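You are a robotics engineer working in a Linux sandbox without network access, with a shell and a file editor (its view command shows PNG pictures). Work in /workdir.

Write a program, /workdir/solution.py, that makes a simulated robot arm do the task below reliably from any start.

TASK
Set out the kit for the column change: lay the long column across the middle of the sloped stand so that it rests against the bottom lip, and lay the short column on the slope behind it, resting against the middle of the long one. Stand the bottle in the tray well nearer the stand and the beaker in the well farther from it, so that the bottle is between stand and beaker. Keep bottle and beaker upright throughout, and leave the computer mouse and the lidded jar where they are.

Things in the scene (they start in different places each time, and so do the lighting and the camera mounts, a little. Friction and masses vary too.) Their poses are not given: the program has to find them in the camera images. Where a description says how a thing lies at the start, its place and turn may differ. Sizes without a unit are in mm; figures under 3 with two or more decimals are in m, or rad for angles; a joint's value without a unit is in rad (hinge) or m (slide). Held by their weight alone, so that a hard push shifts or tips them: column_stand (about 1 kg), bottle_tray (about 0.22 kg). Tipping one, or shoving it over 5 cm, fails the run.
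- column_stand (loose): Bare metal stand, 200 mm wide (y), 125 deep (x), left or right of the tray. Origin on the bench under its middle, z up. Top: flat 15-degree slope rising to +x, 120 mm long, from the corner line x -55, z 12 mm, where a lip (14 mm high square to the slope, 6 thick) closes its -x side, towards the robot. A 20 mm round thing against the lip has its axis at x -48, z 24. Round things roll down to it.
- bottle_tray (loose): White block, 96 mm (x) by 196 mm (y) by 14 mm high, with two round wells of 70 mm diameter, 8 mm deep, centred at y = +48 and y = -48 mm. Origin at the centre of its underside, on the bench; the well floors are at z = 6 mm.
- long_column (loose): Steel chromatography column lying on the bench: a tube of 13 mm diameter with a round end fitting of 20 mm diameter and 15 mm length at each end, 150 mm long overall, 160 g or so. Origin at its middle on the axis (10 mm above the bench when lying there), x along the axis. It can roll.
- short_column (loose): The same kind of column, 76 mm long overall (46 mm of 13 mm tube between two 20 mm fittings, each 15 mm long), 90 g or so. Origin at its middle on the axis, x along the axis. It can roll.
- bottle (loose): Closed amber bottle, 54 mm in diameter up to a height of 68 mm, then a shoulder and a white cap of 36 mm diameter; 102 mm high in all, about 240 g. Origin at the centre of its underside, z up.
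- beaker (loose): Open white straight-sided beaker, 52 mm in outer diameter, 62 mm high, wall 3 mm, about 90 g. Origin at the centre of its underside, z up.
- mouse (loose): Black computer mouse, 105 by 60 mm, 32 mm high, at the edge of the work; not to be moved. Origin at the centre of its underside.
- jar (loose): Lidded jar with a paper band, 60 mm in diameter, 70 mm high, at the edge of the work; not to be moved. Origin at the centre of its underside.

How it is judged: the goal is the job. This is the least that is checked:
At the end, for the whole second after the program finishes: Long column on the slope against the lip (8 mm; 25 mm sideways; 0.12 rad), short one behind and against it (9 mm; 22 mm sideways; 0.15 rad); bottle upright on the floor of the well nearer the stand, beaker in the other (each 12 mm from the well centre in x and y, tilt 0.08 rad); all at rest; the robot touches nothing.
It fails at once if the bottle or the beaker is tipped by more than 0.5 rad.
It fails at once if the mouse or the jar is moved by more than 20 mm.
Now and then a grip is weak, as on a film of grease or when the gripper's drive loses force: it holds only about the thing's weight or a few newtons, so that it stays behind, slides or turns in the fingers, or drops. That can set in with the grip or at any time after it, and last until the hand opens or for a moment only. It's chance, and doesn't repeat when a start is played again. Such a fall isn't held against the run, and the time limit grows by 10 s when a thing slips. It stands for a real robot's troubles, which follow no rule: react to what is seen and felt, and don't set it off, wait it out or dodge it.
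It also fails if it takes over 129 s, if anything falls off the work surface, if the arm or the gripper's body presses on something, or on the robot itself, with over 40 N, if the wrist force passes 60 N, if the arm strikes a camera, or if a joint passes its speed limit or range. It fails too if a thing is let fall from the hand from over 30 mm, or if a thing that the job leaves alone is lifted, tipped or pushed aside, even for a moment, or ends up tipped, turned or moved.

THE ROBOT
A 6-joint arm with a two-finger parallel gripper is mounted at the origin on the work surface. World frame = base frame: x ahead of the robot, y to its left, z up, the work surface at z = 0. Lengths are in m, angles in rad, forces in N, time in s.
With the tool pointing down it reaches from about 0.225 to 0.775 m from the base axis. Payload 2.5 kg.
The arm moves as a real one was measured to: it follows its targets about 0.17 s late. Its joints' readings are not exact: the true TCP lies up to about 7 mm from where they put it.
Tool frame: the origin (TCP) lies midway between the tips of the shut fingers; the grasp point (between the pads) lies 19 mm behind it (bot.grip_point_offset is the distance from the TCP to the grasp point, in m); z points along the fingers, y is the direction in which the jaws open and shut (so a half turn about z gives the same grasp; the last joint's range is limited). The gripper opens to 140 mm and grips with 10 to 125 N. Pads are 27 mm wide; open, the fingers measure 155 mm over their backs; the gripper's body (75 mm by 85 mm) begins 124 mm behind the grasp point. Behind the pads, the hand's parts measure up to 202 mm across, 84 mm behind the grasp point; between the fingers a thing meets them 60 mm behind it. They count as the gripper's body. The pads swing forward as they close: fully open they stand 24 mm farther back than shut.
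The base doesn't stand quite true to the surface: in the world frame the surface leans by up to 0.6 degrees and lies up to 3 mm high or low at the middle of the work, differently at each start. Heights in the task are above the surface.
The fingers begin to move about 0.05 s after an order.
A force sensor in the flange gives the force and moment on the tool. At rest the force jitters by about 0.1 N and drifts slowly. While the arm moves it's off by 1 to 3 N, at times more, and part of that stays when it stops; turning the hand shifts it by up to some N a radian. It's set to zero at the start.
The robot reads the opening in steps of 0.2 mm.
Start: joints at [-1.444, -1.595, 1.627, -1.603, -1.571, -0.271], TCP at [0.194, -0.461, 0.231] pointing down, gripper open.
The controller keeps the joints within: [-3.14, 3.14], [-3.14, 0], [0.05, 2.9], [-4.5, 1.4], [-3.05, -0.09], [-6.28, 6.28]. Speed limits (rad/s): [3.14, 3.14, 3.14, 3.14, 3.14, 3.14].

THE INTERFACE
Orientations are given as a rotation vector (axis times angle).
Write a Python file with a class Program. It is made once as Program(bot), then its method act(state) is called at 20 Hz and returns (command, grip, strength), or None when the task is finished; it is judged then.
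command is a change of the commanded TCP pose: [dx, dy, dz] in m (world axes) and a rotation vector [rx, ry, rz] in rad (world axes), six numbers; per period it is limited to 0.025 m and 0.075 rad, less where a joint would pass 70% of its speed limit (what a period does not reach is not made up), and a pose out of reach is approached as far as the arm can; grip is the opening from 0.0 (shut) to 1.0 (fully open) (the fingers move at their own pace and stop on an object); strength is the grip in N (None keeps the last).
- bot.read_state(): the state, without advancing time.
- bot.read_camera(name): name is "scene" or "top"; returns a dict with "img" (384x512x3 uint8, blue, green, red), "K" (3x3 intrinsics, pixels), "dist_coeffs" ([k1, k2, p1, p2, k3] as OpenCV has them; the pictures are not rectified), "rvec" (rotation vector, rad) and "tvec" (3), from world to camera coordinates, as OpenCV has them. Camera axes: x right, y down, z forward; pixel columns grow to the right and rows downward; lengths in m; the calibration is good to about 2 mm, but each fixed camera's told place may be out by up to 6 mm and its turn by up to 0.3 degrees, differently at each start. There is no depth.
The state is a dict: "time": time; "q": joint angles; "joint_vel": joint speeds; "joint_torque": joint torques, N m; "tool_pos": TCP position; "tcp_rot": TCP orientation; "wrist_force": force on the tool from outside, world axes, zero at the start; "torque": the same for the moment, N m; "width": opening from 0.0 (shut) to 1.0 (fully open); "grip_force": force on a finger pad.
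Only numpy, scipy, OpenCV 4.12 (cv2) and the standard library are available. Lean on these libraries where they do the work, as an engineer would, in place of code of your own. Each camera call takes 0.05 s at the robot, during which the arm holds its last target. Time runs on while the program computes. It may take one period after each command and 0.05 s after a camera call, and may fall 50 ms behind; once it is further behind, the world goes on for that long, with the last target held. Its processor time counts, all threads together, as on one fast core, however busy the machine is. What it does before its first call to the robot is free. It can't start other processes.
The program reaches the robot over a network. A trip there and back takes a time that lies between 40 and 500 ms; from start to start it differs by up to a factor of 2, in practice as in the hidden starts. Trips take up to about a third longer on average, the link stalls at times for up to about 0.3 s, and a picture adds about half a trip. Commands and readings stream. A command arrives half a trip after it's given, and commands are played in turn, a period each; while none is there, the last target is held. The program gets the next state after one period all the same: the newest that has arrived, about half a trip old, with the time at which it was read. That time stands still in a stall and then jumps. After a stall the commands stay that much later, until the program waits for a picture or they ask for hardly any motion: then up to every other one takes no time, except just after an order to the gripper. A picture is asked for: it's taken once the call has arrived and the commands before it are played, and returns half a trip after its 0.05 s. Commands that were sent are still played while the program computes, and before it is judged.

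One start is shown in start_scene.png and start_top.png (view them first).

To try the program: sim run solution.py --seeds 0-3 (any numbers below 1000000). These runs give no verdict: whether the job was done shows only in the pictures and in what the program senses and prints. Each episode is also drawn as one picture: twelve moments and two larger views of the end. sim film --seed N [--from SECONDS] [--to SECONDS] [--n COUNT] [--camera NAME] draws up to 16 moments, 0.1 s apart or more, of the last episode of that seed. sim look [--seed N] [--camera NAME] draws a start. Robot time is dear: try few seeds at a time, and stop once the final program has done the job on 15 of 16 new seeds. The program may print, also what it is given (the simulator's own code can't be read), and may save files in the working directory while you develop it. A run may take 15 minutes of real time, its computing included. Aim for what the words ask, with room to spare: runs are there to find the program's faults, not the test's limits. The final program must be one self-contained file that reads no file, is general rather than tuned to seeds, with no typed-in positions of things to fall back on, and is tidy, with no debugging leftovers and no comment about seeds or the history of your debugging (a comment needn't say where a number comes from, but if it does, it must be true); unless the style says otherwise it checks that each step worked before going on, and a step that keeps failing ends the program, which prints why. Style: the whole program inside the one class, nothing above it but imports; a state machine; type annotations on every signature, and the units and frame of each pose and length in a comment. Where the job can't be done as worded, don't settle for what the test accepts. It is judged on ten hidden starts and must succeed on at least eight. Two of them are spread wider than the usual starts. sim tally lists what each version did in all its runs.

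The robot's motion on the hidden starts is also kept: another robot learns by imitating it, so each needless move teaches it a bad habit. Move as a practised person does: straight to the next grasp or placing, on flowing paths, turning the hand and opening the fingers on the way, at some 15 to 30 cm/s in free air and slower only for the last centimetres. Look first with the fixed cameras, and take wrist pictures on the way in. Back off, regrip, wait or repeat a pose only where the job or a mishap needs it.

View /workdir/start_scene.png

View /workdir/start_top.png

```bash
cd /workdir; ls -la; sim --help; sim run --help; sim look --help; sim film --help; nproc; python3 -c "import numpy, scipy, cv2; print(numpy.__version__, scipy.__version__, cv2.__version__)"
```

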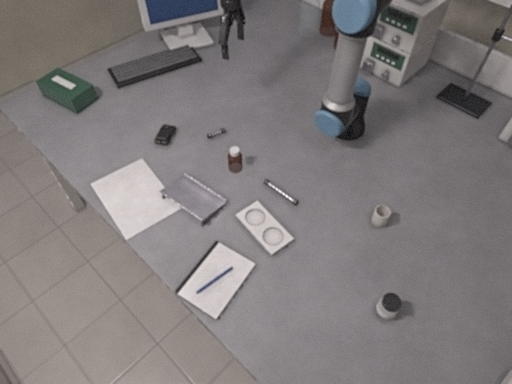

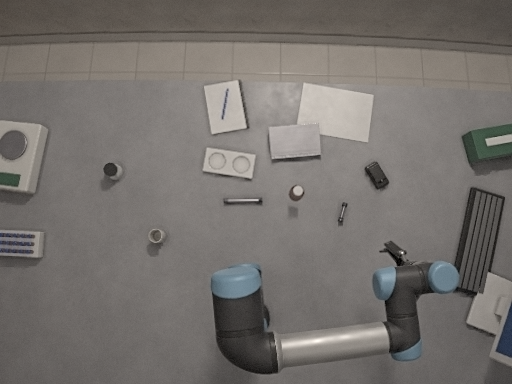

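```text
total 512
drwxr-xr-x  3 agent agent   4096 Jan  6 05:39 .
drwxr-xr-x 23 root  root    4096 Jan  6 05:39 ..
drwxr-xr-x  2 agent agent   4096 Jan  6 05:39 pics
-rw-r--r--  1 agent agent 266473 Jan  1  1970 start_scene.png
-rw-r--r--  1 agent agent 240027 Jan  1  1970 start_top.png
usage: sim [-h] {run,look,film,tally} ...

positional arguments:
  {run,look,film,tally}

options:
  -h, --help            show this help message and exit
usage: sim run [-h] [--seeds SEEDS] [--film] program

positional arguments:
  program

options:
  -h, --help     show this help message and exit
  --seeds SEEDS
  --film
usage: sim look [-h] [--seed SEED] [--camera CAMERA]

options:
  -h, --help       show this help message and exit
  --seed SEED
  --camera CAMERA
usage: sim film [-h] [--seed SEED] [--from START] [--to STOP] [--n N]
                [--camera CAMERA]

options:
  -h, --help       show this help message and exit
  --seed SEED
  --from START
  --to STOP
  --n N
  --camera CAMERA
4
2.3.5 1.16.1 4.12.0
```

```bash
cd /workdir; time sim look --seed 1; sim look --seed 1 --camera top; ls -la pics; sim tally; python3 -c "import matplotlib; print(matplotlib.__version__)"; which sim; pip list 2>/dev/null
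```

```text
picture: /workdir/pics/look_1.png
picture: /workdir/pics/look_2.png
total 504
drwxr-xr-x 2 agent agent   4096 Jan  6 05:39 .
drwxr-xr-x 3 agent agent   4096 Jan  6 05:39 ..
-rw-r--r-- 1 agent agent 269663 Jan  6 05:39 look_1.png
-rw-r--r-- 1 agent agent 237466 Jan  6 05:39 look_2.png
no runs yet
/bin/sim

real	0m1.433s
user	0m0.024s
sys	0m0.004s
Traceback (most recent call last):
  File "<string>", line 1, in <module>
    import matplotlib; print(matplotlib.__version__)
    ^^^^^^^^^^^^^^^^^
ModuleNotFoundError: No module named 'matplotlib'
```

```bash
cd /workdir; mkdir -p dev data; cat > dev/cap.py <<'E'
import numpy as np, pickle, time, os, cv2
class Program:
    def __init__(self, bot):
        self.bot=bot
        d={'state':bot.read_state(),'top':[], 'scene':[]}
        ts=[]
        for i in range(3):
            for n in ('top','scene'):
                d[n].append(bot.read_camera(n)); ts.append(round(bot.read_state()['time'],3))
        key='%.5f'%d['top'][0]['tvec'][0]
        pickle.dump(d,open('/workdir/data/cap_%s.pkl'%key,'wb'))
        print(key, ts, bot.grip_point_offset, [a for a in dir(bot) if not a.startswith('_')])
        print(d['state'])
        for n in ('top','scene'):
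            print({k:v for k,v in d[n][0].items() if k!='img'})
    def act(self, state):
        return None
E
time sim run dev/cap.py --seeds 0-3; ls data pics
```

```text
seed 0: ran (2.21 s)
  peaks (forces smoothed over 0.04 s; joint_speed as a share of its limit): {'wrist_N': 0.03, 'joint_speed': 0.0}
  printed:
    -0.03150 [0.108, 0.258, 0.433, 0.575, 0.717, 0.875] 0.0188 ['MotionError', 'grip_point_offset', 'read_camera', 'read_state']
    {'time': 0.0, 'q': array([-1.444308, -1.5945  ,  1.627212, -1.6035  , -1.5708  , -0.27132 ]), 'joint_vel': array([ 1.08799351e-03, -3.84123394e-04, -1.83345597e-03, -1.22233536e-03,
           -1.97828290e-03, -3.98240930e-05]), 'joint_torque': array([-8.08479920e-02, -2.25091005e+01, -2.36929856e+01, -2.64981534e+00,
           -4.22838547e-04,  8.75732734e-03]), 'tool_pos': array([ 0.19369711, -0.46096178,  0.23119296]), 'tcp_rot': array([-2.61658583e+00,  1.73869449e+00,  1.29197213e-05]), 'wrist_force': array([0., 0., 0.]), 'torque': array([-5.09248747e-05, -7.16529256e-04,  4.33435999e-04]), 'grip_force': 0.0, 'width': 1.0003499999999999}
    {'K': array([[396.72219115,   0.        , 255.96725796],
           [  0.        , 396.72219115, 188.99918563],
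           [  0.        ,   0.        ,   1.        ]]), 'dist_coeffs': array([-0.11017908,  0.        ,  0.        ,  0.        ,  0.        ]), 'rvec': array([ 2.11768343, -2.13410297,  0.18642505]), 'tvec': array([-0.03149747,  0.49275903,  1.45327715])}
    {'K': array([[398.20803862,   0.        , 261.7304312 ],
           [  0.        , 398.20803862, 188.12656165],
           [  0.        ,   0.        ,   1.        ]]), 'dist_coeffs': array([0.00548642, 0.        , 0.        , 0.        , 0.        ]), 'rvec': array([ 1.07811901,  2.51938201, -0.86145472]), 'tvec': array([ 0.33946548, -0.23811682,  1.67948563])}
seed 1: ran (2.21 s)
  peaks (forces smoothed over 0.04 s; joint_speed as a share of its limit): {'wrist_N': 0.03, 'joint_speed': 0.0}
  printed:
    -0.00868 [0.117, 0.267, 0.417, 0.567, 0.717, 0.867] 0.0188 ['MotionError', 'grip_point_offset', 'read_camera', 'read_state']
    {'time': 0.0, 'q': array([-1.444296, -1.5945  ,  1.6272  , -1.603512, -1.5708  , -0.271296]), 'joint_vel': array([-1.87962026e-05,  6.11644277e-04, -1.96739220e-03,  4.50070060e-04,
            2.08652589e-03,  1.43345755e-03]), 'joint_torque': array([ 2.08195970e-01, -2.27541762e+01, -2.36673195e+01, -2.63657580e+00,
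            4.04057308e-02,  2.02599643e-02]), 'tool_pos': array([ 0.1937037 , -0.46096779,  0.23120006]), 'tcp_rot': array([ 2.61656677e+00, -1.73870445e+00,  1.17393208e-05]), 'wrist_force': array([0., 0., 0.]), 'torque': array([0.00830498, 0.00553634, 0.00312941]), 'grip_force': 0.0, 'width': 1.0003499999999999}
    {'K': array([[396.72219115,   0.        , 255.96725796],
           [  0.        , 396.72219115, 188.99918563],
           [  0.        ,   0.        ,   1.        ]]), 'dist_coeffs': array([-0.11017908,  0.        ,  0.        ,  0.        ,  0.        ]), 'rvec': array([ 2.10569454, -2.14892297,  0.18561297]), 'tvec': array([-0.00867882,  0.48865977,  1.47519698])}
    {'K': array([[398.20803862,   0.        , 261.7304312 ],
           [  0.        , 398.20803862, 188.12656165],
           [  0.        ,   0.        ,   1.        ]]), 'dist_coeffs': array([0.00548642, 0.        , 0.        , 0.        , 0.        ]), 'rvec': array([ 1.10567194,  2.4918236 , -0.86911763]), 'tvec': array([ 0.32800542, -0.25630087,  1.64766255])}
seed 2: ran (2.36 s)
  peaks (forces smoothed over 0.04 s; joint_speed as a share of its limit): {'wrist_N': 0.02, 'joint_speed': 0.0}
  printed:
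    -0.04096 [0.217, 0.383, 0.542, 0.708, 0.867, 1.025] 0.0188 ['MotionError', 'grip_point_offset', 'read_camera', 'read_state']
    {'time': 0.0, 'q': array([-1.444284, -1.594488,  1.627212, -1.6035  , -1.570812, -0.271284]), 'joint_vel': array([-0.00054251, -0.00060234,  0.00134538,  0.00025329,  0.0009215 ,
           -0.00173349]), 'joint_torque': array([-1.46771435e-01, -2.25083260e+01, -2.36965683e+01, -2.65228221e+00,
           -2.42151666e-03, -1.56131917e-02]), 'tool_pos': array([ 0.19370419, -0.46095846,  0.23118718]), 'tcp_rot': array([-2.61657437e+00,  1.73870951e+00,  3.95073463e-05]), 'wrist_force': array([0., 0., 0.]), 'torque': array([-0.00012749,  0.00120653,  0.00090984]), 'grip_force': 0.0, 'width': 1.0003499999999999}
    {'K': array([[396.72219115,   0.        , 255.96725796],
           [  0.        , 396.72219115, 188.99918563],
           [  0.        ,   0.        ,   1.        ]]), 'dist_coeffs': array([-0.11017908,  0.        ,  0.        ,  0.        ,  0.        ]), 'rvec': array([ 2.14740926, -2.11386087,  0.21157076]), 'tvec': array([-0.04095679,  0.49543495,  1.47405448])}
    {'K': array([[398.20803862,   0.        , 261.7304312 ],
           [  0.        , 398.20803862, 188.12656165],
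           [  0.        ,   0.        ,   1.        ]]), 'dist_coeffs': array([0.00548642, 0.        , 0.        , 0.        , 0.        ]), 'rvec': array([ 1.1074388 ,  2.51325458, -0.8849484 ]), 'tvec': array([ 0.35792473, -0.25480802,  1.67577084])}
seed 3: ran (2.19 s)
  peaks (forces smoothed over 0.04 s; joint_speed as a share of its limit): {'wrist_N': 0.03, 'joint_speed': 0.0}
  printed:
    -0.02137 [0.117, 0.267, 0.417, 0.567, 0.717, 0.85] 0.0188 ['MotionError', 'grip_point_offset', 'read_camera', 'read_state']
    {'time': 0.0, 'q': array([-1.444296, -1.5945  ,  1.6272  , -1.6035  , -1.570776, -0.271296]), 'joint_vel': array([-8.63471997e-04,  7.73934975e-04,  7.37641469e-04,  6.94788651e-04,
            1.54567422e-05, -8.14629009e-04]), 'joint_torque': array([-2.55471631e-01, -2.27554972e+01, -2.36863347e+01, -2.61821433e+00,
           -6.72772989e-03, -3.08991907e-03]), 'tool_pos': array([ 0.19371137, -0.46096266,  0.23119886]), 'tcp_rot': array([-2.61656988e+00,  1.73870652e+00, -2.79253818e-05]), 'wrist_force': array([0., 0., 0.]), 'torque': array([-0.00653805,  0.00102404,  0.00498412]), 'grip_force': 0.0, 'width': 1.0003499999999999}
    {'K': array([[396.72219115,   0.        , 255.96725796],
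           [  0.        , 396.72219115, 188.99918563],
           [  0.        ,   0.        ,   1.        ]]), 'dist_coeffs': array([-0.11017908,  0.        ,  0.        ,  0.        ,  0.        ]), 'rvec': array([ 2.1536343 , -2.10532901,  0.17176952]), 'tvec': array([-0.02137008,  0.47212123,  1.47912742])}
    {'K': array([[398.20803862,   0.        , 261.7304312 ],
           [  0.        , 398.20803862, 188.12656165],
           [  0.        ,   0.        ,   1.        ]]), 'dist_coeffs': array([0.00548642, 0.        , 0.        , 0.        , 0.        ]), 'rvec': array([ 1.10765918,  2.52018876, -0.8754502 ]), 'tvec': array([ 0.36042293, -0.25491849,  1.66610368])}
4 run
data:
cap_-0.00868.pkl
cap_-0.02137.pkl
cap_-0.03150.pkl
cap_-0.04096.pkl

pics:
look_1.png
look_2.png

real	0m3.691s
user	0m0.025s
sys	0m0.000s
```

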